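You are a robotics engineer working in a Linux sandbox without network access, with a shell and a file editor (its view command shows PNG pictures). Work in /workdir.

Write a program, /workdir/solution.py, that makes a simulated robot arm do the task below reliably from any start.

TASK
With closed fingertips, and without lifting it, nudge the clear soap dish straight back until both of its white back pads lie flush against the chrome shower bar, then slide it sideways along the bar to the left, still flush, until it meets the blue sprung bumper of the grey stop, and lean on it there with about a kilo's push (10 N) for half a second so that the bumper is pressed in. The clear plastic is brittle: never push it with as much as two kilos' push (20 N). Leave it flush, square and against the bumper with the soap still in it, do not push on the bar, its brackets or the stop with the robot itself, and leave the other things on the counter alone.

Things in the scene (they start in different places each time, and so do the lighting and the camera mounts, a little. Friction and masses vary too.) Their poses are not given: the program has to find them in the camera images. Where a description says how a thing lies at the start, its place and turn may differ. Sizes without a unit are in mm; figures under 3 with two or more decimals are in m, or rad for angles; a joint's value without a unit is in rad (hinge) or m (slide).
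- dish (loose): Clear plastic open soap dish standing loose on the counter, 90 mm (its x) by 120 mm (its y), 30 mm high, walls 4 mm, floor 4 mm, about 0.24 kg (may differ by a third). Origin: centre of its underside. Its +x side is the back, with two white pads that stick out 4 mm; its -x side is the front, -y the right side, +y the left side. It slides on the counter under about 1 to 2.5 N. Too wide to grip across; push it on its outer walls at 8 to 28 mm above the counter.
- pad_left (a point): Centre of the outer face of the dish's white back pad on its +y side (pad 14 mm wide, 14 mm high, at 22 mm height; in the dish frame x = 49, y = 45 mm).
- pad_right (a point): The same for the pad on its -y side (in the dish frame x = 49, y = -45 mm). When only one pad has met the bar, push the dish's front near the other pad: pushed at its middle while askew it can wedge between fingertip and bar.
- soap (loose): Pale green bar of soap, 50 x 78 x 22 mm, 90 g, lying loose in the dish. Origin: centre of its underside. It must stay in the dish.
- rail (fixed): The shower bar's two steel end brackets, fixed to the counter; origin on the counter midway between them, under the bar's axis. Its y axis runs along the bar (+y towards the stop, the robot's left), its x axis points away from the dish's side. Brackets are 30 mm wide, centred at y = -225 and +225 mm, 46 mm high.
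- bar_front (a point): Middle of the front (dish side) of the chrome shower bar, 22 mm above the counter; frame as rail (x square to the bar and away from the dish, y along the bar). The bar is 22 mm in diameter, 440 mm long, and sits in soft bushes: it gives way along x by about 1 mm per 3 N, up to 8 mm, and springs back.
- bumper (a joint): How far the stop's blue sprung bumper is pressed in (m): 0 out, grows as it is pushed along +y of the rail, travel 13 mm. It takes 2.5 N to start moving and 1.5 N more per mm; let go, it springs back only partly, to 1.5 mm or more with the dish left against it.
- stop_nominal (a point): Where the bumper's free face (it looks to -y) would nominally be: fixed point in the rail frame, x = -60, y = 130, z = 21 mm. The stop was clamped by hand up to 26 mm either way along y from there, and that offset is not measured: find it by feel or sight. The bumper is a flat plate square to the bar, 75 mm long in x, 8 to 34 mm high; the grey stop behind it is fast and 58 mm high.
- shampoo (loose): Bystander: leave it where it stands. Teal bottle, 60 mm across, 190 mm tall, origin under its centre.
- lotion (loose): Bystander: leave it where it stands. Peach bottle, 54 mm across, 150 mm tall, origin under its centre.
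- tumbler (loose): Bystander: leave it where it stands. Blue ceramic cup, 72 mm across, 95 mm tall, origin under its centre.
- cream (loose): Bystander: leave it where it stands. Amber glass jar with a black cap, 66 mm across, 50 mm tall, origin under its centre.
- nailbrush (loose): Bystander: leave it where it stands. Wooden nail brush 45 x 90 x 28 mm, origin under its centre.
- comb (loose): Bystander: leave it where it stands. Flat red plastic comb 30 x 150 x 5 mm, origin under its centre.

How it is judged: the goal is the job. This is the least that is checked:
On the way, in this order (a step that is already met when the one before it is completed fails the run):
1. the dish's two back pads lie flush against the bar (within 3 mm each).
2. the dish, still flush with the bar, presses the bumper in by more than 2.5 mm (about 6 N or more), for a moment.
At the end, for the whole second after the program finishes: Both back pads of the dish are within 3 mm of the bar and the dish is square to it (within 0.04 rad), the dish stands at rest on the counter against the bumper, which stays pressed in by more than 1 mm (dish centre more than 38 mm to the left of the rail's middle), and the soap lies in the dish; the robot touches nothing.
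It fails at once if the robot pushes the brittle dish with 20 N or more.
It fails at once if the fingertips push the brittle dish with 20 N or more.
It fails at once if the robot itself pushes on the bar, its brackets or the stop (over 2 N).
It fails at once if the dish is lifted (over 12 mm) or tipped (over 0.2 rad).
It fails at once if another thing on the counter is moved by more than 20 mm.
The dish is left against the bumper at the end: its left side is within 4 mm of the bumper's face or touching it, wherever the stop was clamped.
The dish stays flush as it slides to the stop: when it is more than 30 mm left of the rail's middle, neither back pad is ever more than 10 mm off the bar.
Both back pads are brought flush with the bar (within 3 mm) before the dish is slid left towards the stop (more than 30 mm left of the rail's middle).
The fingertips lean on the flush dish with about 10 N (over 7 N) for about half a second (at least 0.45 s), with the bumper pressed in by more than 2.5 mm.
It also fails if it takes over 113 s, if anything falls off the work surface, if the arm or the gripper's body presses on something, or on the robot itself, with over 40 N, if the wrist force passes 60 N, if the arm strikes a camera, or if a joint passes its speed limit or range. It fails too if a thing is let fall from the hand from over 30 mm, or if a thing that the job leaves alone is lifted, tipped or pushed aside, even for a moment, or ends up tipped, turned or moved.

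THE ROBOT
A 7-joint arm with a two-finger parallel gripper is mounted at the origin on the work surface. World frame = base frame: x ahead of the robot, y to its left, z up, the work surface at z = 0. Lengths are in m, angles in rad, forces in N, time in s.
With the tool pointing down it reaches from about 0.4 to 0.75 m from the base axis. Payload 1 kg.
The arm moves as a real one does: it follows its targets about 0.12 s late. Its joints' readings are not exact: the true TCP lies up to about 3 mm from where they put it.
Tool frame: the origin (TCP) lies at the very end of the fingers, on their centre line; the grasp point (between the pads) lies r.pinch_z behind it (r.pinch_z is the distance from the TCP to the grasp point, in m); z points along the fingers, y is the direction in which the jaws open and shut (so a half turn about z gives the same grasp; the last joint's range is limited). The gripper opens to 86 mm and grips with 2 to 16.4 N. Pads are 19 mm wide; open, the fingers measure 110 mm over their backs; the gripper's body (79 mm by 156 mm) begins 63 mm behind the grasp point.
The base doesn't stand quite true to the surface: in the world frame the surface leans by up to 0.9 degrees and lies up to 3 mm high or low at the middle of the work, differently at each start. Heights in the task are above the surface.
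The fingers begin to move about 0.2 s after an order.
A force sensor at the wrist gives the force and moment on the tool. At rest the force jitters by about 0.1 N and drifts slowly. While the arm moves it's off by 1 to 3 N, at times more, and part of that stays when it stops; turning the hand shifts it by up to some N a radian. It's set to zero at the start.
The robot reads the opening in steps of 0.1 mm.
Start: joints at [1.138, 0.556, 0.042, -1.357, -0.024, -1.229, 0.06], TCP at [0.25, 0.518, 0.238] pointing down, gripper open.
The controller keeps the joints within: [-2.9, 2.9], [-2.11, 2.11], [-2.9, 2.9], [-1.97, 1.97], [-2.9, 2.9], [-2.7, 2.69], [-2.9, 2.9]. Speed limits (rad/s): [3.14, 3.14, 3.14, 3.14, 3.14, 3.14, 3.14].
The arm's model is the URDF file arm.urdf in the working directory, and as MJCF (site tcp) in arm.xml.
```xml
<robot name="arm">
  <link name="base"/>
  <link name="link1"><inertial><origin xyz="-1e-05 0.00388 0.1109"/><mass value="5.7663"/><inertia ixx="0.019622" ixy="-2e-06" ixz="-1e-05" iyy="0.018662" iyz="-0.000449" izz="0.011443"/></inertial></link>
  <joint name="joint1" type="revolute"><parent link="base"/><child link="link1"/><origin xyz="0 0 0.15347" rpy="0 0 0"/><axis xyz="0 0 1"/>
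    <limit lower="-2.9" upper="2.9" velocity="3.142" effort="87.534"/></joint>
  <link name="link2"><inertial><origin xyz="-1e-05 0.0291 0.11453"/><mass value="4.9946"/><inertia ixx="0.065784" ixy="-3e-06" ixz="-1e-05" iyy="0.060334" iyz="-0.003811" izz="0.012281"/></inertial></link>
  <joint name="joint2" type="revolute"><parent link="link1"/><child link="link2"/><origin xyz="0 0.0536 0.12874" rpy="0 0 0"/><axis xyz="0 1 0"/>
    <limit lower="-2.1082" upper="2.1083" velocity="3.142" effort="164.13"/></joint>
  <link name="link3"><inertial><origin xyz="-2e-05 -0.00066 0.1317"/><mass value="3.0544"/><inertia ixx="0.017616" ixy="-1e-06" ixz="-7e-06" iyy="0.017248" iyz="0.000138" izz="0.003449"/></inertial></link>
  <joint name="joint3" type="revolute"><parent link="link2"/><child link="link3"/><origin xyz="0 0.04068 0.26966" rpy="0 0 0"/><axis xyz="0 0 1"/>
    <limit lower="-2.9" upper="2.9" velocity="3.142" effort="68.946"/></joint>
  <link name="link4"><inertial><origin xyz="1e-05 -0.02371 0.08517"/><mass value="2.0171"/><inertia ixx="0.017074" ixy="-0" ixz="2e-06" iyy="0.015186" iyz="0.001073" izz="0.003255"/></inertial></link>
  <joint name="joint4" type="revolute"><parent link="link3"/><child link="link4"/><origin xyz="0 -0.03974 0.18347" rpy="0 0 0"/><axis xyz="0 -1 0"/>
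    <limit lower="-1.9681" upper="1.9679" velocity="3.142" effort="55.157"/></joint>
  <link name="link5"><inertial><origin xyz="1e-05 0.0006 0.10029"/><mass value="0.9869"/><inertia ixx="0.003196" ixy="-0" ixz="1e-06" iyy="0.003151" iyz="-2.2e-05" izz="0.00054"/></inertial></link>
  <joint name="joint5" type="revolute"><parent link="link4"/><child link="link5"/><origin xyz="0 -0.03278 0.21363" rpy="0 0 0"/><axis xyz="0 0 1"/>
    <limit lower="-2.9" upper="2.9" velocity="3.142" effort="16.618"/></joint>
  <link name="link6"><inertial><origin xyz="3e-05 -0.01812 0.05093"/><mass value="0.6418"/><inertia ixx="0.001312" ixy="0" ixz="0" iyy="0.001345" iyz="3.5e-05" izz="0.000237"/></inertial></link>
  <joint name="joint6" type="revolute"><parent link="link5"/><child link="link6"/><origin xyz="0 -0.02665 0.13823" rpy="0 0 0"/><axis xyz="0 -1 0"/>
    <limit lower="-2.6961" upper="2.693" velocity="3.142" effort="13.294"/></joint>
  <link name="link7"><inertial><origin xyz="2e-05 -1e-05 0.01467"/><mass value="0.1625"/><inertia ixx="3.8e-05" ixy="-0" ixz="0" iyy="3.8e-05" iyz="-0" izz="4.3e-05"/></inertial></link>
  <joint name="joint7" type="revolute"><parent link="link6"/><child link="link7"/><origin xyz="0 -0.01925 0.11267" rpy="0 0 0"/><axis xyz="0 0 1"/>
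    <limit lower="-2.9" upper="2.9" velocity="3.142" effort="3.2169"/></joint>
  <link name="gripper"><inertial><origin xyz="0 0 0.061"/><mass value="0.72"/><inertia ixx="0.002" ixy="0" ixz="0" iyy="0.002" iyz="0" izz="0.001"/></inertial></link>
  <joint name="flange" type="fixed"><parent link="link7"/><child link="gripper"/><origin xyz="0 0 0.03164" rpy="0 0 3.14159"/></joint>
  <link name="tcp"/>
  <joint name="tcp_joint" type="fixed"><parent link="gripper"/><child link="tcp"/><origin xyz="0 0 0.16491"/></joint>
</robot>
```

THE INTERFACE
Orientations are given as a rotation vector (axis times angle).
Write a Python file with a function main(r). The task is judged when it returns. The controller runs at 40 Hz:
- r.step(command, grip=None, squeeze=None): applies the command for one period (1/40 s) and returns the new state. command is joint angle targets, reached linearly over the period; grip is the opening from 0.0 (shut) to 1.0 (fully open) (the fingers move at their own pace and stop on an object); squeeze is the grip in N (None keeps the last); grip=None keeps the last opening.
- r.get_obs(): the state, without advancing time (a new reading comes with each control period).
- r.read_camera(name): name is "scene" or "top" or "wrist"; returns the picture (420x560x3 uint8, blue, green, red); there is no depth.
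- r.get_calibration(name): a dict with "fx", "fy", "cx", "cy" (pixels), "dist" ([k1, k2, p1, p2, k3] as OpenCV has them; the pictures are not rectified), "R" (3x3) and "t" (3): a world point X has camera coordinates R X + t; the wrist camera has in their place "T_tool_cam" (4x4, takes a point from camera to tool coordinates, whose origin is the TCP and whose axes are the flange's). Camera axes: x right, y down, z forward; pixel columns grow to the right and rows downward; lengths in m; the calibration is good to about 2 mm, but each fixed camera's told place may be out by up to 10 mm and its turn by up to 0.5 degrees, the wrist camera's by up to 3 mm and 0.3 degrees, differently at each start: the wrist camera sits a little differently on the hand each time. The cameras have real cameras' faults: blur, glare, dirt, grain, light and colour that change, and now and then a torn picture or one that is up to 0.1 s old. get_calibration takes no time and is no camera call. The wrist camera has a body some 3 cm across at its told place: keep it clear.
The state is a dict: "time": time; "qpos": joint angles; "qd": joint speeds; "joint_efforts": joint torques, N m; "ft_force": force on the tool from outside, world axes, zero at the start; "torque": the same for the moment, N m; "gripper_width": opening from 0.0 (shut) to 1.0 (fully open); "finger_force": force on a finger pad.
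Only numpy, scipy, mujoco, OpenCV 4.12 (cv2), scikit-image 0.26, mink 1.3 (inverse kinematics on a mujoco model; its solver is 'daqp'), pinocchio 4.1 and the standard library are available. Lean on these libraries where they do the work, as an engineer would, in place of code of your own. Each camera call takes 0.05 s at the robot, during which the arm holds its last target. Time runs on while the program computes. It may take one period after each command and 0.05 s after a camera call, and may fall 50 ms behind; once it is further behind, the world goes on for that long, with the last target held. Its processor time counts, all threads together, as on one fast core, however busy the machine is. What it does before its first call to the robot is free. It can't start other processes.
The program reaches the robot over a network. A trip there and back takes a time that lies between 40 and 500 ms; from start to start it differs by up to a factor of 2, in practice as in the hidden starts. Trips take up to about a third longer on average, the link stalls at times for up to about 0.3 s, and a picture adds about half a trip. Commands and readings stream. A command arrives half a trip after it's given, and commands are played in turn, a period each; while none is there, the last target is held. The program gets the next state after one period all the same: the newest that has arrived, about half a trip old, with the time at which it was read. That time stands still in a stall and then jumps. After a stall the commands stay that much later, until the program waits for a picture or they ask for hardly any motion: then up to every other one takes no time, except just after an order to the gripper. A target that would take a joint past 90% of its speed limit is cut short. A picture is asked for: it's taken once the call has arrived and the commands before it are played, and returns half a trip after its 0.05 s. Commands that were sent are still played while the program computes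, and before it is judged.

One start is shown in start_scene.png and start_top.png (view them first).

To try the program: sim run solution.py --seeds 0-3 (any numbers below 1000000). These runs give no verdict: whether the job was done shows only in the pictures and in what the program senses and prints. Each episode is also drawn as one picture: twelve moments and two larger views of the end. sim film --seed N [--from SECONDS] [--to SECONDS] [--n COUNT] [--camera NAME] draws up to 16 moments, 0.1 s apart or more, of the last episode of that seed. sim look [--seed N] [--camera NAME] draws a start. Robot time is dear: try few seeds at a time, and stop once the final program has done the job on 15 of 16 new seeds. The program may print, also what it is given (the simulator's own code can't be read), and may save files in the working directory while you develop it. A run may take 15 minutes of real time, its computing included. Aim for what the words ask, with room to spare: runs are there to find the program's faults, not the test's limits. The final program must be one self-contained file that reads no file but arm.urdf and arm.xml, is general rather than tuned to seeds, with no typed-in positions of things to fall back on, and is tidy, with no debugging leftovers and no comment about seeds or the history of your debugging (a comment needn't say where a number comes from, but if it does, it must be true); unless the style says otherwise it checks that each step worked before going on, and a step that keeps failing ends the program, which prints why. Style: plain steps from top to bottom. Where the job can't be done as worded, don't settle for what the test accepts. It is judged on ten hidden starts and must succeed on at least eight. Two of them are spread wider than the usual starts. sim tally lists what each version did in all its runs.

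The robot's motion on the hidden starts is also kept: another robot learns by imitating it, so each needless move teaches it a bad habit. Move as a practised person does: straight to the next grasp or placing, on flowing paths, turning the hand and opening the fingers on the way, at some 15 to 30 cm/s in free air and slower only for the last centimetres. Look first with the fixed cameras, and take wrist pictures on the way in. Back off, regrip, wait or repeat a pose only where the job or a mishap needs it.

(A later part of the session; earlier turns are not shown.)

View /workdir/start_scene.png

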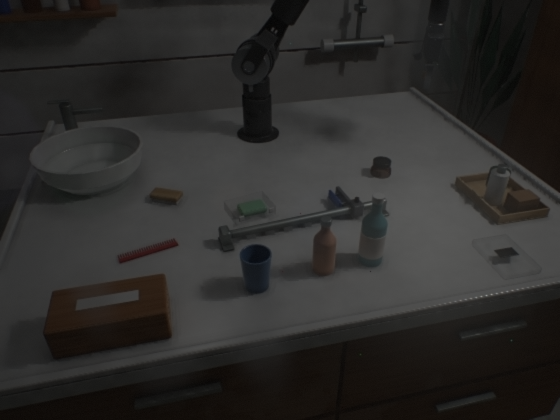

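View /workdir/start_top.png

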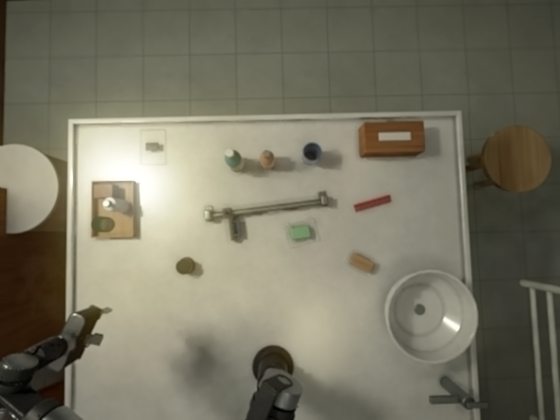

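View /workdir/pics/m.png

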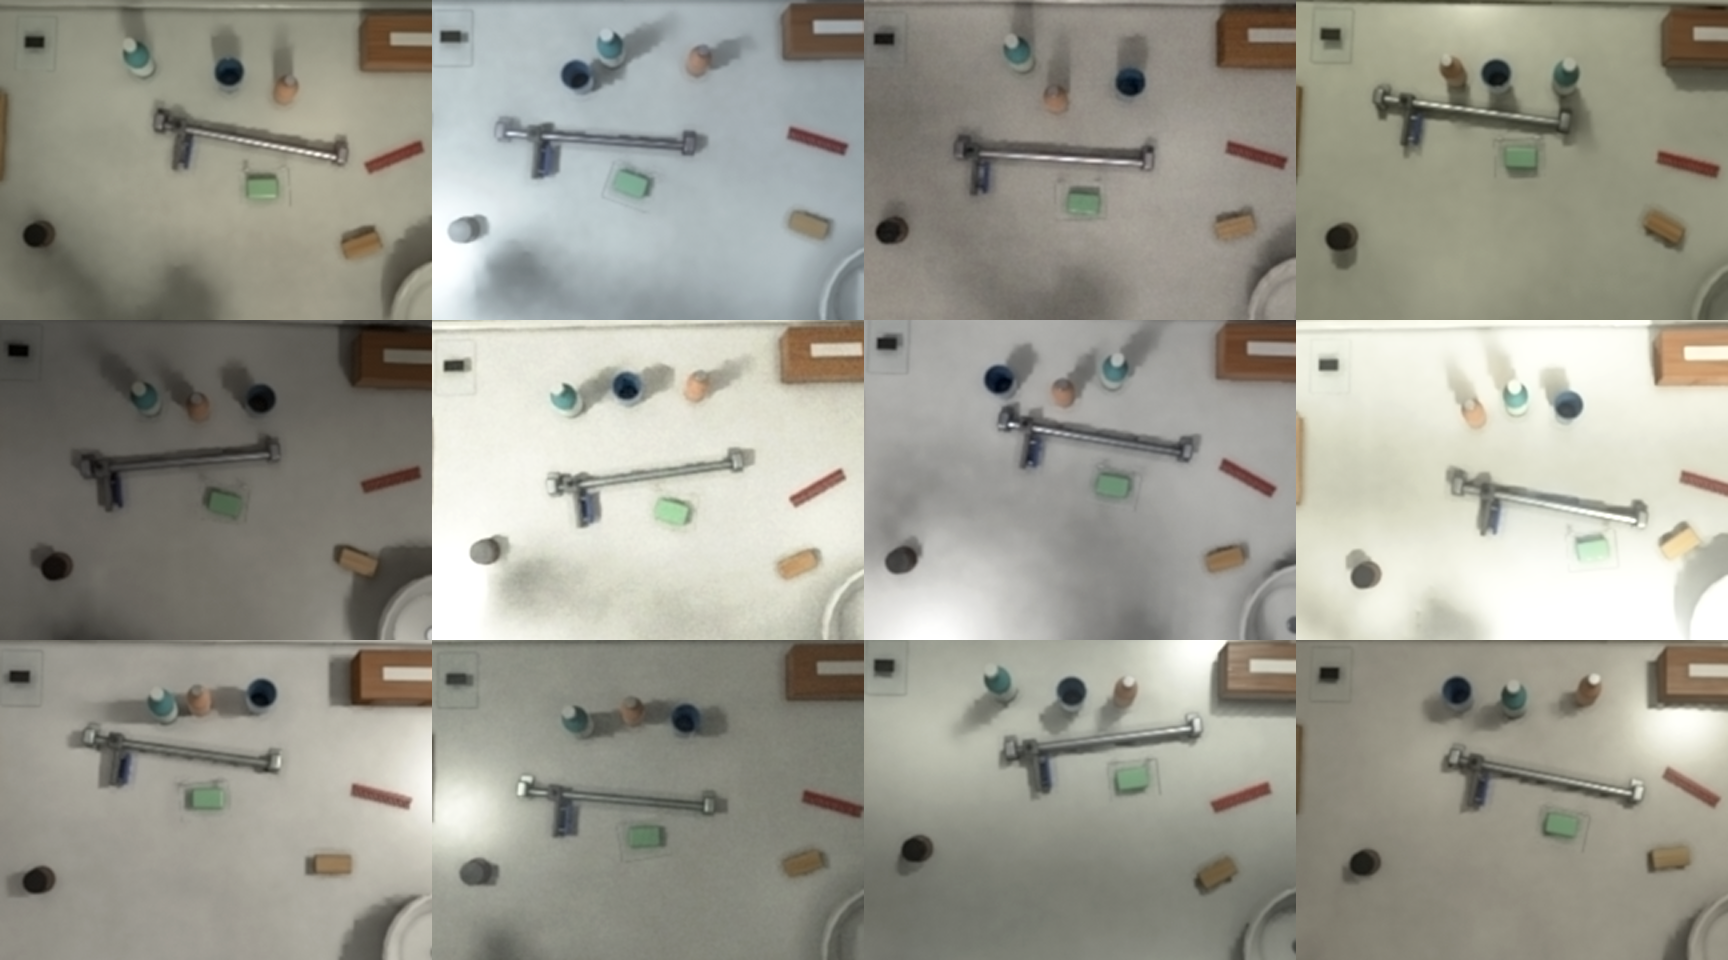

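```bash
cd /workdir; cat > dev/core.py <<'E'
import cv2, mink, mujoco
import numpy as np
from scipy.spatial.transform import Rotation, Slerp
from scipy.interpolate import BSpline
cv2.setNumThreads(1)
DT=1/40
class Frame:
    def __init__(s,x,y,yaw):
        s.origin=np.array([x,y,0.]); s.yaw=yaw; s.R=Rotation.from_euler('z',yaw).as_matrix()
    def world(s,p): return np.asarray(p)@s.R.T+s.origin
    def local(s,p): return (np.asarray(p)-s.origin)@s.R
class View:
    def __init__(s,image,cal,tool=None):
        s.image=image
        s.K=np.array([[cal['fx'],0,cal['cx']],[0,cal['fy'],cal['cy']],[0,0,1]])
        if tool is None: s.R,s.t=cal['R'],cal['t']
        else:
            T=np.linalg.inv(tool@cal['T_tool_cam']); s.R,s.t=T[:3,:3],T[:3,3]
        s.eye=-s.R.T@s.t
    def project(s,P):
        p=(P@s.R.T+s.t)@s.K.T
        return p[...,:2]/p[...,2:]
    def plan(s,image,frame,xs,ys,z):
        X,Y=np.meshgrid(xs,ys,indexing='ij')
        uv=s.project(frame.world(np.dstack([X,Y,np.full_like(X,z)]))).astype('f4')
        return cv2.remap(image,uv,None,cv2.INTER_LINEAR,borderMode=cv2.BORDER_REPLICATE)
def coarse(view):
    img=view.image
    rel=np.log((img.astype('f4')+4)/(cv2.medianBlur(img,51).astype('f4')+4))
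    dark=np.clip(-rel.mean(2),0,.5)
    g=.004
    X,Y=np.meshgrid(np.arange(-30,13)*g,np.arange(-68,69)*g,indexing='ij')
    tpl=((abs(X)<.013)&(abs(Y)<.22))|((abs(X)<.025)&(abs(abs(Y)-.225)<.016))
    tpl=tpl+.6*((X>-.1)&(X<-.013)&(abs(Y-.15)<.025))
    tpl=cv2.GaussianBlur(tpl.astype('f4'),(0,0),1)
    xs,ys=np.arange(-.32,.25,g),np.arange(-.5,.5,g)
    best=(-1,)
    for yaw in np.arange(-.5,.51,.02):
        f=Frame(.6,0,yaw)
        sc=cv2.matchTemplate(view.plan(dark,f,xs,ys,.022),tpl,cv2.TM_CCOEFF_NORMED)
        i,j=np.unravel_index(sc.argmax(),sc.shape)
        if sc[i,j]>best[0]: best=(sc[i,j],Frame(*f.world([xs[i+30],ys[j+68],0])[:2],yaw))
    rail=best[1]
    green=np.minimum(rel[...,1]-rel[...,0],rel[...,1]-rel[...,2])
    xs,ys=np.arange(-.26,-.02,.002),np.arange(-.28,.12,.002)
    G=cv2.blur(view.plan(green,rail,xs,ys,.026),(39,25))
    i,j=np.unravel_index(G.argmax(),G.shape)
    return rail,np.array([xs[i],ys[j],0]),best[0],G[i,j]
class Arm:
    def __init__(s,r):
        s.r=r; s.m=mujoco.MjModel.from_xml_path('arm.xml'); s.cfg=mink.Configuration(s.m); s.d=mujoco.MjData(s.m)
        s.task=mink.FrameTask('tcp','site',1.,.5)
        s.post=mink.PostureTask(s.m,cost=[0,0,.02,0,0,0,0])
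        s.lim=[mink.ConfigurationLimit(s.m,min_distance_from_limits=.03)]
        s.obs=r.get_obs(); s.cfg.update(s.obs['qpos']); s.log=[]
        T=s.fk(s.obs['qpos']); s.p,s.R=T[:3,3],Rotation.from_matrix(T[:3,:3]); s.sw=s.obs['qpos'][2]
    def fk(s,q):
        s.d.qpos[:]=q; mujoco.mj_kinematics(s.m,s.d); T=np.eye(4); T[:3,:3]=s.d.site_xmat[0].reshape(3,3); T[:3,3]=s.d.site_xpos[0]; return T
    def step(s,p,R,sw):
        s.p,s.R,s.sw=p,R,sw
        s.task.set_target(mink.SE3.from_rotation_and_translation(mink.SO3.from_matrix(R.as_matrix()),p))
        q=s.cfg.q.copy(); q[2]=sw; s.post.set_target(q)
        for _ in range(2):
            s.cfg.integrate_inplace(mink.solve_ik(s.cfg,[s.task,s.post],1.,'daqp',1e-7,limits=s.lim),1.)
        s.obs=s.r.step(s.cfg.q.copy(),grip=0.)
        s.log.append((s.cfg.q.copy(),p.copy(),s.obs))
    def move(s,pts,R=None,sw=None,speed=.25):
        P=np.vstack([s.p,pts]); k=min(len(P)-1,3)
        sp=BSpline(np.r_[[0]*k,np.linspace(0,1,len(P)-k+1),[1]*k],P,k)(np.linspace(0,1,200))
        L=np.r_[0,np.cumsum(np.linalg.norm(np.diff(sp,axis=0),axis=1))]
        n=int(np.ceil(max(1.4*L[-1]/speed,.5)/DT)); t=np.arange(1,n+1)/n; u=t*t*(3-2*t)
        sl=Slerp([0,1],Rotation.concatenate([s.R,s.R if R is None else R])); sw0=s.sw; sw=sw0 if sw is None else sw
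        for a in u: s.step(np.array([np.interp(a*L[-1],L,c) for c in sp.T]),sl(a),sw0+a*(sw-sw0))
    def hold(s,n):
        for _ in range(n): s.step(s.p,s.R,s.sw)
def hand(rail,fwd,side=0.):
    return Rotation.from_euler('z',rail.yaw)*Rotation.from_euler('xy',[np.pi+side,-fwd])
E
cat > dev/t1.py <<'E'
import sys;sys.path.insert(0,'dev')
from core import *
import pickle,glob,time
D=[pickle.load(open(f,'rb')) for f in sorted(glob.glob('data/g_*.pkl'))]
V=[View(d['top'][0],d['cal_top']) for d in D]+[View(cv2.imread('pics/look_%d.png'%i),D[1]['cal_top']) for i in range(4,16)]
for v in V:
    t=time.time();rail,s,a,b=coarse(v);print(rail.origin.round(3),round(rail.yaw,2),s.round(3),rail.world(s).round(3),round(a,2),round(b,3),round(time.time()-t,3))
E
python3 dev/t1.py
```

```text
[ 0.688 -0.101  0.   ] 0.04 [-0.104 -0.062  0.   ] [ 0.587 -0.167  0.   ] 0.76 0.116 0.178
[0.583 0.131 0.   ] 0.16 [-0.122 -0.046  0.   ] [0.47  0.066 0.   ] 0.74 0.106 0.154
[ 0.683 -0.086  0.   ] -0.16 [-0.098 -0.106  0.   ] [ 0.57  -0.175  0.   ] 0.8 0.146 0.136
[ 0.616 -0.064  0.   ] -0.2 [-0.092 -0.078  0.   ] [ 0.51  -0.123  0.   ] 0.65 0.105 0.142
[ 0.622 -0.094  0.   ] -0.2 [-0.122 -0.052  0.   ] [ 0.492 -0.121  0.   ] 0.8 0.128 0.13
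[0.613 0.091 0.   ] -0.1 [-0.104 -0.074  0.   ] [0.502 0.028 0.   ] 0.76 0.114 0.167
[0.585 0.061 0.   ] -0.08 [-0.12 -0.09  0.  ] [ 0.458 -0.019  0.   ] 0.77 0.121 0.151
[0.661 0.075 0.   ] -0.16 [-0.084 -0.122  0.   ] [ 0.558 -0.032  0.   ] 0.76 0.106 0.132
[0.617 0.09  0.   ] 0.08 [-0.122 -0.108  0.   ] [ 0.504 -0.028  0.   ] 0.76 0.144 0.141
[ 0.573 -0.011  0.   ] 0.1 [-0.096 -0.048  0.   ] [ 0.482 -0.068  0.   ] 0.8 0.145 0.156
[ 0.67  -0.055  0.   ] -0.2 [-0.116 -0.06   0.   ] [ 0.545 -0.091  0.   ] 0.8 0.136 0.146
[ 0.513 -0.105  0.   ] -0.2 [-0.102 -0.12   0.   ] [ 0.39  -0.202  0.   ] 0.78 0.063 0.153
[0.676 0.082 0.   ] -0.14 [-0.102 -0.084  0.   ] [0.563 0.013 0.   ] 0.75 0.143 0.156
[0.56 0.04 0.  ] -0.1 [-0.084 -0.052  0.   ] [ 0.471 -0.003  0.   ] 0.75 0.117 0.171
[ 0.69  -0.059  0.   ] 0.1 [-0.094 -0.068  0.   ] [ 0.604 -0.136  0.   ] 0.82 0.113 0.149
[ 0.603 -0.079  0.   ] -0.22 [-0.096 -0.07   0.   ] [ 0.494 -0.126  0.   ] 0.78 0.127 0.133
```

```bash
cd /workdir; (cat dev/core.py; cat <<'E'
import pickle,time
def main(r):
    arm=Arm(r)
    top=r.read_camera('top'); cal=r.get_calibration('top'); wc=r.get_calibration('wrist')
    rail,s,a,b=coarse(View(top,cal)); print(rail.origin,rail.yaw,s,a,b)
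    out=dict(top=top,cal=cal,wc=wc,rail=(*rail.origin[:2],rail.yaw),soap=s,pics=[])
    def pic():
        arm.hold(2)
        o0=r.get_obs(); im=r.read_camera('wrist'); o1=r.get_obs(); qc=arm.cfg.q.copy(); arm.hold(12)
        out['pics'].append(dict(im=im,o0=o0,o1=o1,qc=qc,o2=r.get_obs(),im2=r.read_camera('wrist'),o3=r.get_obs()))
    arm.move([rail.world([-.12,s[1]+.07,.16])],hand(rail,.17),-.9); pic()
    arm.move([rail.world([s[0]-.045,s[1],.10])],hand(rail,.12),-.9); pic()
    arm.move([rail.world([s[0]-.08,s[1],.05])],hand(rail,.08),-.9); pic()
    out['log']=arm.log
    pickle.dump(out,open('data/w_%d.pkl'%(time.time()*1000),'wb'))
E
) > dev/collect.py; sim run dev/collect.py --seeds 0-1;  sim run dev/collect.py --seeds 8-11
```

```text
seed 0: ran (8.84 s, 0.15 s of it while the program computed)
  peaks (forces smoothed over 0.04 s; joint_speed as a share of its limit): {'wrist_N': 1.44, 'joint_speed': 0.24}
  printed:
    [ 0.6155217  -0.06436674  0.        ] -0.19999999999999973 [-0.092 -0.078  0.   ] 0.6503338 0.10453753
seed 1: ran (8.21 s, 0.09 s of it while the program computed)
  peaks (forces smoothed over 0.04 s; joint_speed as a share of its limit): {'wrist_N': 1.5, 'joint_speed': 0.26}
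  printed:
    [0.58291891 0.13095127 0.        ] 0.1600000000000006 [-0.122 -0.046  0.   ] 0.7445642 0.10645676
seed 0 drawn, picture: /workdir/pics/film_6_0.png
seed 1 drawn, picture: /workdir/pics/film_6_1.png
2 run
seed 8: ran (8.96 s, 0.12 s of it while the program computed)
  peaks (forces smoothed over 0.04 s; joint_speed as a share of its limit): {'wrist_N': 2.3, 'joint_speed': 0.24}
  printed:
    [0.61267344 0.06196276 0.        ] 0.12000000000000055 [-0.12  -0.108  0.   ] 0.7554936 0.15136915
seed 9: ran (8.65 s, 0.14 s of it while the program computed)
  peaks (forces smoothed over 0.04 s; joint_speed as a share of its limit): {'wrist_N': 1.18, 'joint_speed': 0.24}
  printed:
    [ 0.59005662 -0.02109808  0.        ] 0.10000000000000053 [-0.098 -0.048  0.   ] 0.80271685 0.14738876
seed 10: ran (9.57 s, 0.1 s of it while the program computed)
  peaks (forces smoothed over 0.04 s; joint_speed as a share of its limit): {'wrist_N': 2.08, 'joint_speed': 0.22}
  printed:
    [ 0.65298618 -0.07337891  0.        ] -0.1599999999999997 [-0.116 -0.06   0.   ] 0.80530065 0.13606362
seed 11: ran (9.93 s, 0.11 s of it while the program computed)
  peaks (forces smoothed over 0.04 s; joint_speed as a share of its limit): {'wrist_N': 6.21, 'joint_speed': 0.55}
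  printed:
    [ 0.5123312  -0.10195186  0.        ] -0.17999999999999972 [-0.104 -0.122  0.   ] 0.7596753 0.08967825
seed 8 drawn, picture: /workdir/pics/film_10_8.png
seed 9 drawn, picture: /workdir/pics/film_10_9.png
seed 10 drawn, picture: /workdir/pics/film_10_10.png
seed 11 drawn, picture: /workdir/pics/film_10_11.png
4 run
```

```bash
cd /workdir; python3 -c "
import cv2,numpy as np,pickle,glob
D=[pickle.load(open(f,'rb')) for f in sorted(glob.glob('data/w_*.pkl'))]
rows=[np.hstack([p['im'] for p in d['pics']]) for d in D]
cv2.imwrite('pics/w1.png',np.vstack(rows[:3]));cv2.imwrite('pics/w2.png',np.vstack(rows[3:]))
for d in D: print(d['rail'])"
```

View /workdir/pics/w1.png

View /workdir/pics/w2.png

View /workdir/pics/film_10_11.png

```text
(np.float64(0.5829189058604222), np.float64(0.13095127423204034), np.float64(0.1600000000000006))
(np.float64(0.6155217043318515), np.float64(-0.06436673593273588), np.float64(-0.19999999999999973))
(np.float64(0.5900566183496004), np.float64(-0.02109808430532201), np.float64(0.10000000000000053))
(np.float64(0.6529861809127288), np.float64(-0.07337891135935153), np.float64(-0.1599999999999997))
(np.float64(0.6126734402797424), np.float64(0.06196276229701091), np.float64(0.12000000000000055))
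(np.float64(0.5123311983730124), np.float64(-0.10195185737046579), np.float64(-0.17999999999999972))
```

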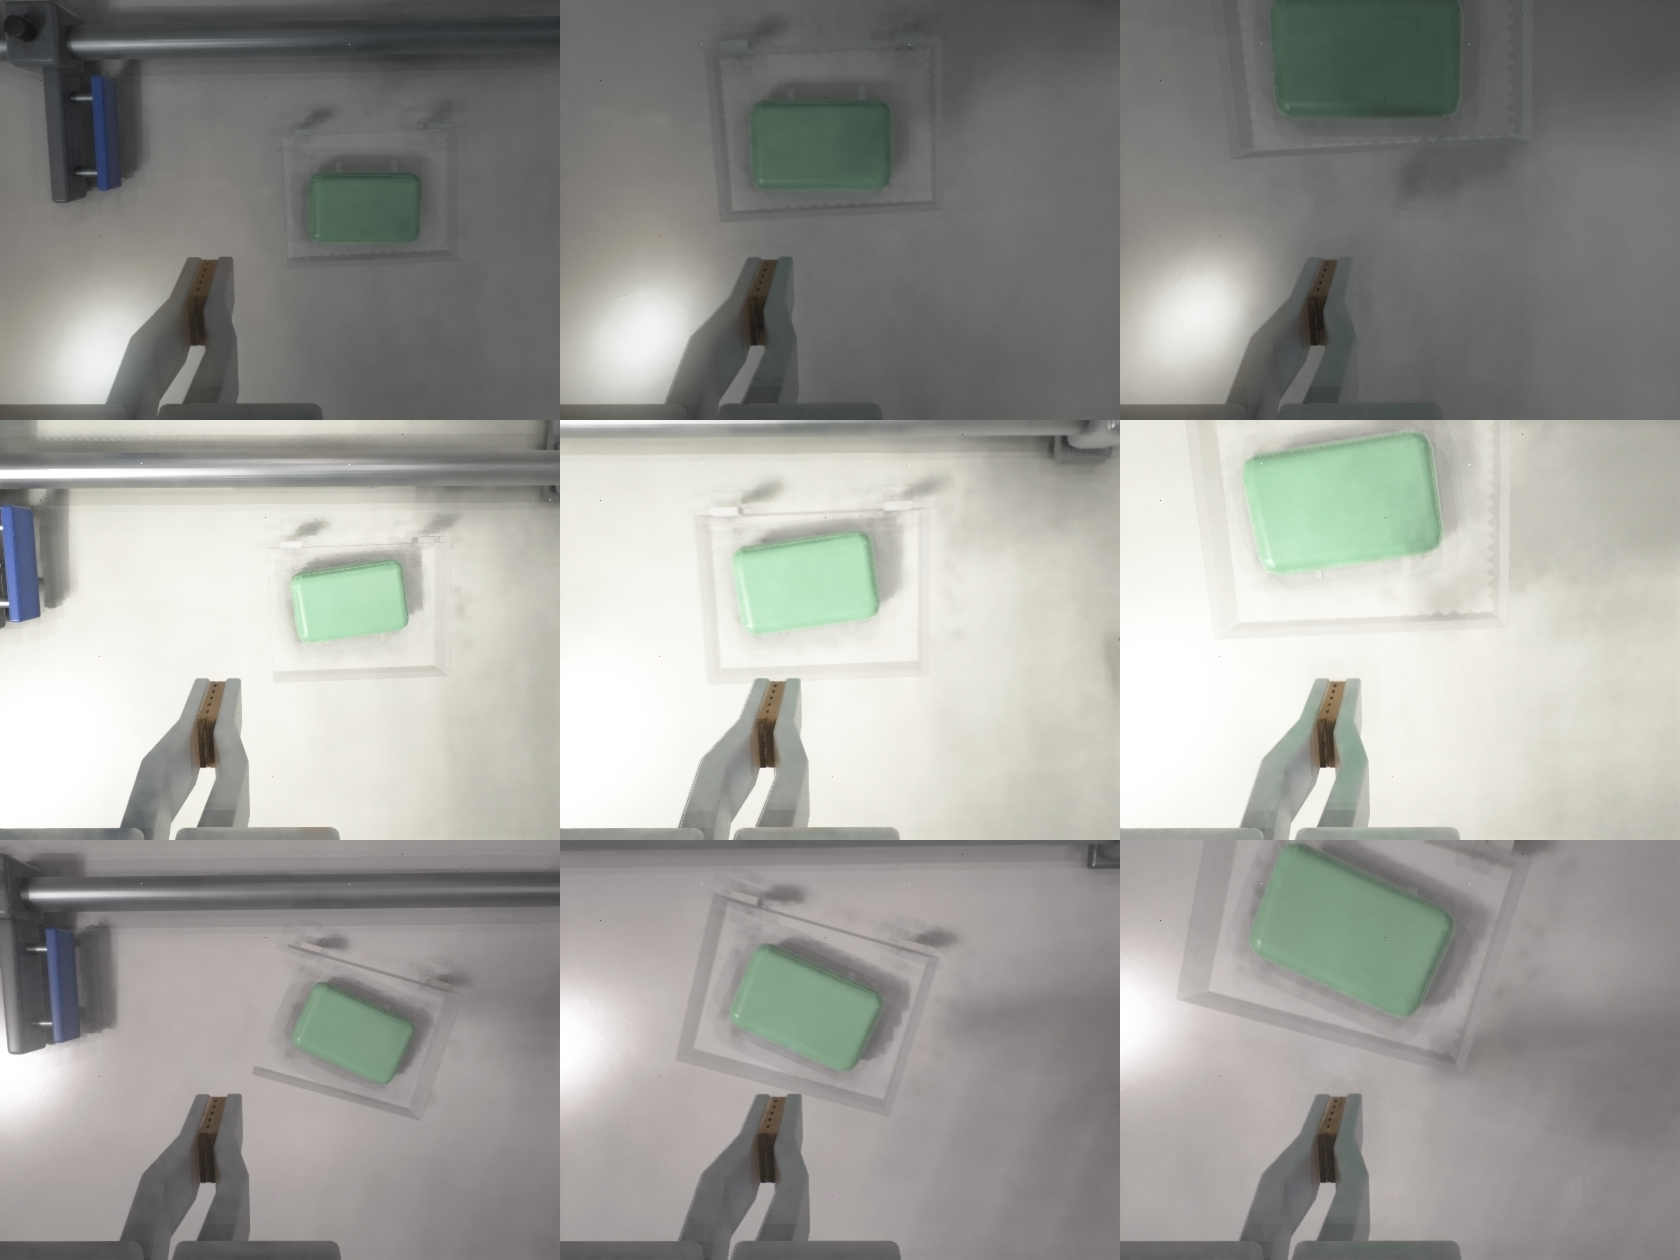

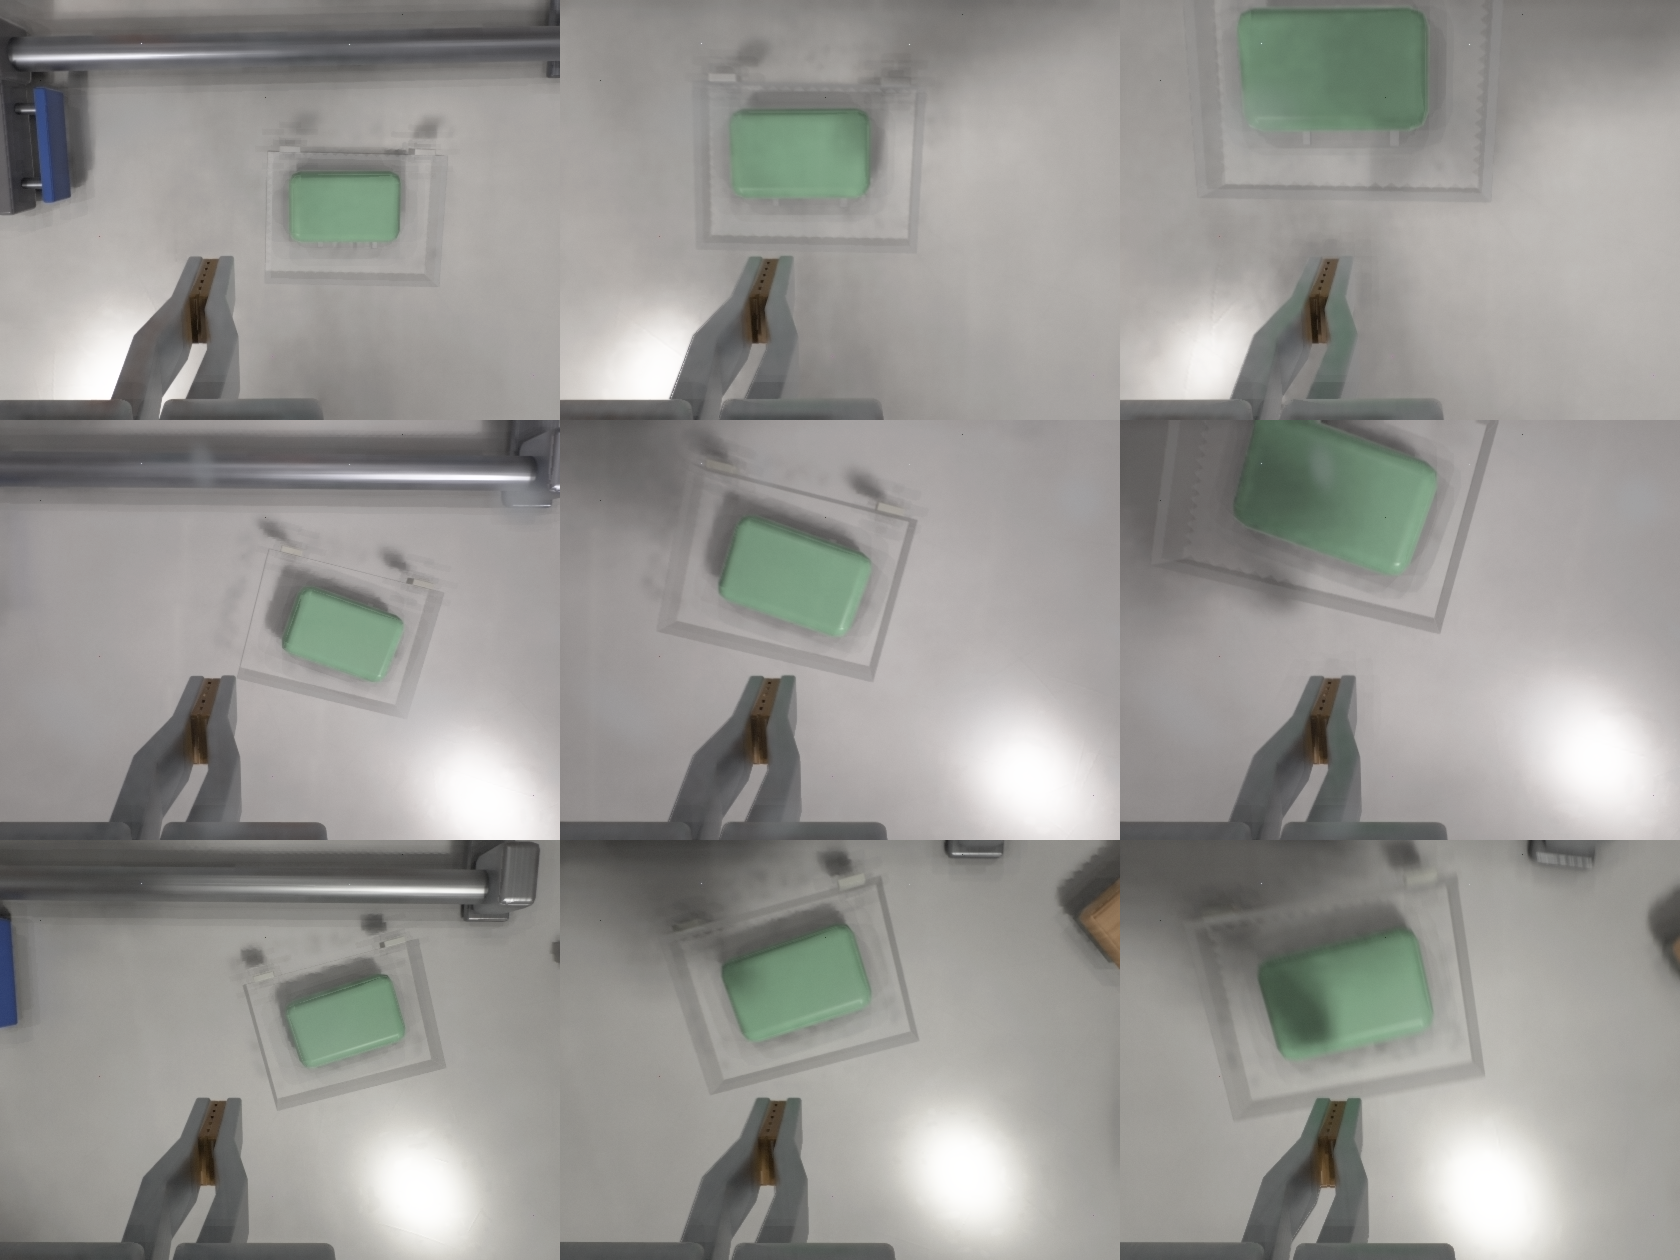

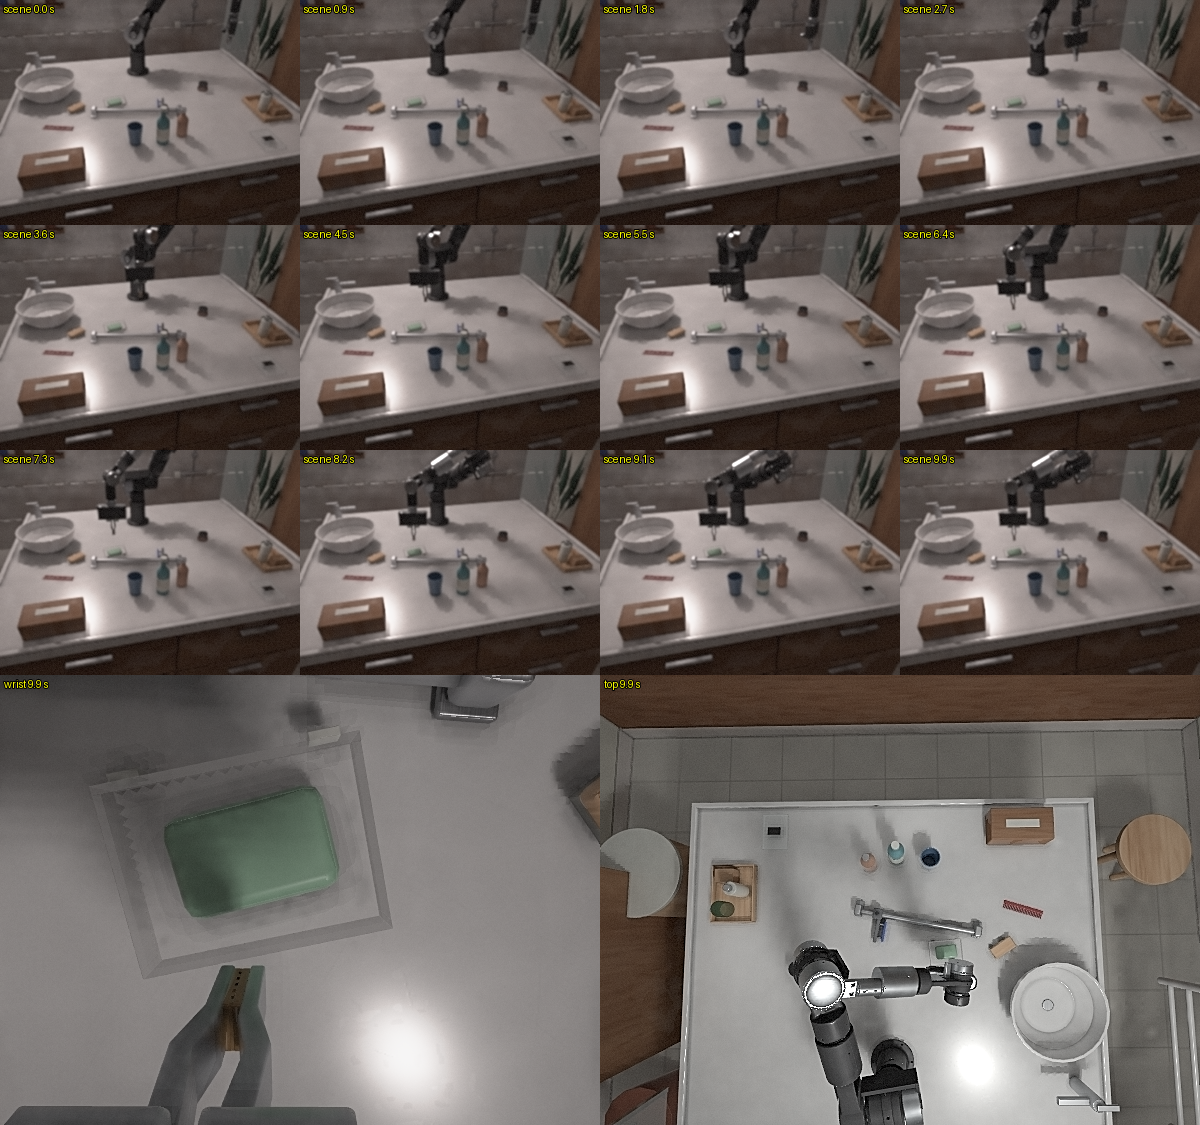

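```bash
cd /workdir; python3 -c "import matplotlib; print(matplotlib.__version__)"; cat > dev/t2.py <<'E'
import sys;sys.path.insert(0,'dev')
from core import *
import pickle,glob
np.set_printoptions(precision=2,suppress=True,linewidth=170)
m=mujoco.MjModel.from_xml_path('arm.xml');dd=mujoco.MjData(m)
def fk(q):
    dd.qpos[:]=q;mujoco.mj_kinematics(m,dd);return dd.site_xpos[0].copy()
D=[pickle.load(open(f,'rb')) for f in sorted(glob.glob('data/w_*.pkl'))]
for d in D:
    print('--')
    for p in d['pics']:
        print([ (round(p[k]['time'],2),(1000*(fk(p[k]['qpos'])-fk(p['qc']))).round(1).tolist()) for k in ('o0','o1','o2','o3')],p['o3']['ft_force'])
d=D[0]
for q,p,o in d['log'][60::2]: print(round(o['time'],3),p*1000,(fk(o['qpos'])-p)*1000,o['ft_force'])
ims=[]
for d in D:
    g=cv2.cvtColor(d['pics'][1]['im'],cv2.COLOR_BGR2GRAY).astype('f4')
    r=np.log((g+4)/(cv2.medianBlur(g.astype('u1'),41)+4.))
    ims.append(cv2.resize(np.clip(128+r*900,0,255).astype('u1')[10:290,90:390],None,fx=2,fy=2,interpolation=cv2.INTER_CUBIC))
cv2.imwrite('pics/z.png',np.vstack([np.hstack(ims[:3]),np.hstack(ims[3:])]))
E
python3 dev/t2.py
```

View /workdir/pics/z.png

```text
--
[(2.87, [-7.7, 12.1, 4.0]), (3.17, [-0.7, 1.2, 0.5]), (3.48, [-0.1, 0.4, 0.1]), (3.79, [-0.0, 0.0, -0.0])] [-0.77  0.65 -0.27]
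[(4.44, [15.7, 29.2, 22.9]), (4.75, [2.8, 1.2, 1.2]), (5.05, [0.7, 0.3, 0.3]), (5.36, [0.1, 0.3, 0.0])] [-0.7   0.42  0.34]
[(5.91, [16.5, 3.1, 23.6]), (6.22, [0.5, -0.1, 0.3]), (6.52, [0.3, -0.1, 0.2]), (6.83, [0.1, -0.2, 0.2])] [-0.98  0.31  0.17]
--
[(3.89, [-3.2, 6.5, 1.4]), (4.15, [-0.2, 0.6, 0.0]), (4.44, [0.0, 0.5, 0.0]), (4.71, [-0.0, -0.0, 0.0])] [ 0.81 -0.97  0.1 ]
[(5.28, [14.4, 23.7, 22.4]), (5.54, [2.6, -0.0, 1.0]), (5.84, [0.7, 0.1, 0.2]), (6.1, [0.1, -0.2, 0.1])] [ 1.19 -0.82 -0.01]
[(6.65, [12.8, -3.1, 18.7]), (6.91, [0.1, -1.0, 0.3]), (7.22, [0.1, -0.6, 0.2]), (7.47, [0.2, 0.0, 0.1])] [ 1.14 -1.14 -0.3 ]
--
[(3.63, [-4.5, 9.1, 2.8]), (3.91, [-0.4, 0.6, 0.1]), (4.21, [-0.0, 0.4, 0.1]), (4.47, [-0.0, 0.0, 0.0])] [-0.47 -0.05 -0.64]
[(5.08, [9.0, 24.1, 20.9]), (5.34, [2.7, 0.1, 0.8]), (5.64, [0.5, 0.0, 0.1]), (5.9, [-0.0, -0.0, 0.0])] [-0.44 -0.55 -0.63]
[(6.45, [13.6, 2.2, 19.1]), (6.72, [0.6, 0.3, 0.5]), (7.02, [0.4, 0.2, 0.3]), (7.28, [0.2, 0.0, 0.3])] [-0.53 -0.79 -0.43]
--
[(3.97, [-5.7, 9.9, 1.7]), (4.32, [-0.1, 0.6, -0.0]), (4.62, [0.0, 0.5, 0.0]), (4.97, [-0.0, 0.0, -0.0])] [0.14 0.38 0.46]
[(5.6, [27.4, 30.3, 29.3]), (5.96, [2.4, 0.4, 1.0]), (6.26, [0.5, -0.2, 0.3]), (6.62, [0.0, -0.2, 0.2])] [0.39 0.54 0.81]
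[(7.16, [20.1, -4.6, 29.4]), (7.52, [0.2, -1.0, 0.3]), (7.82, [-0.0, -0.1, 0.1]), (8.18, [-0.0, -0.1, 0.1])] [0.26 0.44 0.5 ]
--
[(3.58, [-16.0, 27.8, 1.9]), (4.08, [-0.4, 0.5, -0.3]), (4.38, [-0.0, 0.5, 0.1]), (4.67, [0.0, 0.1, 0.1])] [-0.45  1.56  0.46]
[(5.29, [15.9, 26.5, 21.8]), (5.58, [2.6, 0.5, 0.9]), (5.88, [0.6, -0.1, 0.2]), (6.17, [0.0, -0.2, -0.0])] [0.11 0.89 0.45]
[(6.72, [15.1, 2.5, 21.4]), (7.0, [0.5, 0.2, 0.4]), (7.3, [0.4, 0.1, 0.3]), (7.58, [0.2, 0.0, 0.3])] [-0.06  1.23  0.58]
--
[(4.17, [-2.7, 12.5, 3.2]), (4.56, [0.0, 0.7, -0.0]), (4.85, [0.0, 0.3, 0.0]), (5.24, [0.0, 0.0, -0.0])] [0.03 0.46 0.67]
[(5.84, [27.2, 34.2, 34.1]), (6.22, [3.1, -1.1, 0.8]), (6.53, [0.5, -0.4, 0.1]), (6.91, [0.0, 0.0, -0.1])] [0.11 0.53 0.66]
[(7.46, [12.2, 1.5, 30.7]), (7.84, [25.8, 0.2, 7.1]), (8.14, [28.0, 4.5, 9.7]), (8.53, [27.5, -3.4, 12.8])] [ 0.   -1.7   1.05]
1.842 [389.03 264.81 186.4 ] [-36.87  68.7   18.81] [-0.19  0.64  2.25]
1.892 [395.02 253.99 184.19] [-36.42  68.16  18.79] [-0.72 -0.05  1.28]
1.942 [400.88 243.41 182.03] [-36.19  67.35  18.41] [ 1.13  1.48 -0.53]
1.992 [406.59 233.1  179.93] [-35.61  66.47  18.15] [-0.83  0.32  0.01]
2.042 [412.13 223.1  177.88] [-34.79  65.31  17.85] [-1.24  0.45  0.28]
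2.092 [417.47 213.45 175.91] [-33.92  63.86  17.46] [ 0.2   0.21 -0.53]
2.142 [422.6  204.19 174.02] [-32.95  62.24  17.02] [-0.53  1.81 -0.6 ]
2.192 [427.5  195.35 172.22] [-31.84  60.43  16.54] [ 0.73  1.55 -0.88]
2.242 [432.14 186.97 170.51] [-30.61  58.37  16.01] [ 1.    0.98 -0.69]
2.292 [436.5  179.09 168.9 ] [-29.25  56.09  15.44] [0.6  0.67 0.72]
2.342 [440.57 171.74 167.4 ] [-27.77  53.59  14.82] [-0.52  0.85  0.26]
2.392 [444.33 164.96 166.01] [-26.2   50.83  14.12] [0.21 0.63 0.87]
2.442 [447.75 158.79 164.75] [-24.96  47.57  13.11] [-1.1  -0.41  0.04]
2.483 [450.81 153.26 163.62] [-24.53  45.4   12.25] [-0.09  0.15 -0.51]
2.542 [453.5  148.41 162.63] [-22.34  39.94  10.57] [-0.84  0.55  0.09]
2.592 [455.78 144.27 161.79] [-20.77  35.66   9.21] [-0.59  0.87 -0.42]
2.642 [457.66 140.89 161.1 ] [-18.89  31.53   8.14] [-0.26  0.06  0.34]
2.692 [459.09 138.3  160.57] [-16.47  27.54   7.31] [-0.6  -0.42  0.5 ]
2.742 [460.07 136.54 160.21] [-14.03  23.37   6.41] [-1.09 -0.54  1.01]
2.792 [460.56 135.64 160.02] [-11.51  18.86   5.42] [-0.95  0.24  0.67]
2.842 [460.63 135.53 160.  ] [-8.93 14.21  4.43] [-0.48 -0.31  0.02]
3.2 [460.63 135.53 160.  ] [-0.57  1.2   0.44] [-0.64  0.44 -0.13]
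3.25 [460.63 135.53 160.  ] [-0.42  1.02  0.36] [-0.55  0.49 -0.29]
3.3 [460.63 135.53 160.  ] [-0.33  0.8   0.29] [-1.06  0.09 -0.03]
3.35 [460.63 135.53 160.  ] [-0.26  0.65  0.23] [-1.15 -0.01  0.03]
3.4 [460.63 135.53 160.  ] [-0.21  0.54  0.16] [-1.01  0.26  0.23]
3.45 [460.63 135.53 160.  ] [-0.16  0.43  0.1 ] [-1.11  0.52  0.1 ]
3.817 [460.45 135.14 159.7 ] [0.17 0.41 0.3 ] [-0.59  0.49 -0.37]
3.867 [459.11 132.24 157.42] [1.51 3.31 2.57] [-0.85  0.64 -0.37]
3.917 [456.68 126.94 153.27] [3.95 8.6  6.72] [-0.87  0.71 -0.21]
3.967 [453.38 119.78 147.66] [ 7.24 15.75 12.33] [-0.69  0.55 -0.22]
4.017 [449.48 111.29 141.02] [11.15 24.24 18.98] [-0.91  0.59 -0.24]
4.067 [445.2  102.01 133.74] [15.49 33.59 26.21] [-0.75  0.91 -0.11]
4.117 [440.81  92.45 126.26] [20.32 43.21 33.32] [-0.58  0.96  0.34]
4.167 [436.53  83.17 118.98] [24.97 50.41 38.82] [0.06 1.64 0.82]
4.217 [432.63  74.68 112.34] [26.18 53.25 41.11] [-0.55  0.39  0.33]
4.267 [429.33  67.52 106.73] [25.94 52.58 40.84] [0.13 0.14 0.36]
4.317 [426.9   62.22 102.58] [24.65 49.28 38.38] [ 0.17 -0.07 -0.14]
4.367 [425.56  59.32 100.3 ] [21.86 43.07 33.48] [ 0.13 -0.17  1.95]
4.417 [425.38  58.93 100.  ] [17.81 33.92 26.44] [-0.51 -0.52  0.26]
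4.775 [425.38  58.93 100.  ] [2.55 1.27 1.07] [-0.73  0.5   0.27]
4.825 [425.38  58.93 100.  ] [2.12 1.08 0.86] [-0.56  0.6   0.06]
4.875 [425.38  58.93 100.  ] [1.67 0.65 0.65] [-0.44  0.05  0.42]
4.925 [425.38  58.93 100.  ] [1.25 0.55 0.51] [-0.88  0.    0.07]
4.975 [425.38  58.93 100.  ] [0.95 0.66 0.37] [-0.75 -0.14  0.21]
5.025 [425.38  58.93 100.  ] [0.75 0.5  0.27] [-0.69 -0.09  0.15]
5.383 [425.13  58.89  99.64] [0.31 0.29 0.39] [-0.73  0.33  0.4 ]
5.433 [423.28  58.59  96.96] [2.16 0.48 3.07] [-0.58  0.11  0.33]
5.483 [419.98  58.06  92.19] [5.41 1.01 7.83] [-0.76  0.33  0.31]
5.533 [415.65  57.36  85.91] [ 9.72  1.79 14.09] [-0.64  0.29  0.6 ]
5.583 [410.69  56.56  78.74] [14.79  2.48 21.27] [-0.79  0.28  0.49]
5.633 [405.52  55.73  71.26] [19.99  3.29 28.63] [-0.57  0.4   0.68]
5.683 [400.56  54.93  64.09] [24.43  3.98 34.77] [-0.44  0.4   0.67]
5.733 [396.23  54.23  57.81] [26.82  4.43 38.04] [-0.59  0.95  1.04]
5.783 [392.93  53.7   53.04] [26.43  4.65 37.67] [-0.22  0.26 -0.06]
5.833 [391.08  53.4   50.36] [23.66  4.43 33.88] [-0.42  0.33  0.36]
5.883 [390.83  53.36  50.  ] [19.04  3.59 27.24] [-0.94  0.35 -0.21]
6.242 [390.83  53.36  50.  ] [0.63 0.06 0.35] [-1.08  0.34  0.1 ]
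6.292 [390.83  53.36  50.  ] [0.62 0.12 0.3 ] [-1.13  0.32 -0.08]
6.342 [390.83  53.36  50.  ] [0.5  0.11 0.23] [-1.46  0.39 -0.21]
6.392 [390.83  53.36  50.  ] [0.43 0.01 0.24] [-1.37  0.23  0.04]
6.442 [390.83  53.36  50.  ] [ 0.37 -0.02  0.21] [-1.16  0.33 -0.06]
6.492 [390.83  53.36  50.  ] [ 0.29 -0.05  0.18] [-1.17  0.15 -0.25]
Traceback (most recent call last):
  File "<string>", line 1, in <module>
    import matplotlib; print(matplotlib.__version__)
    ^^^^^^^^^^^^^^^^^
ModuleNotFoundError: No module named 'matplotlib'
```

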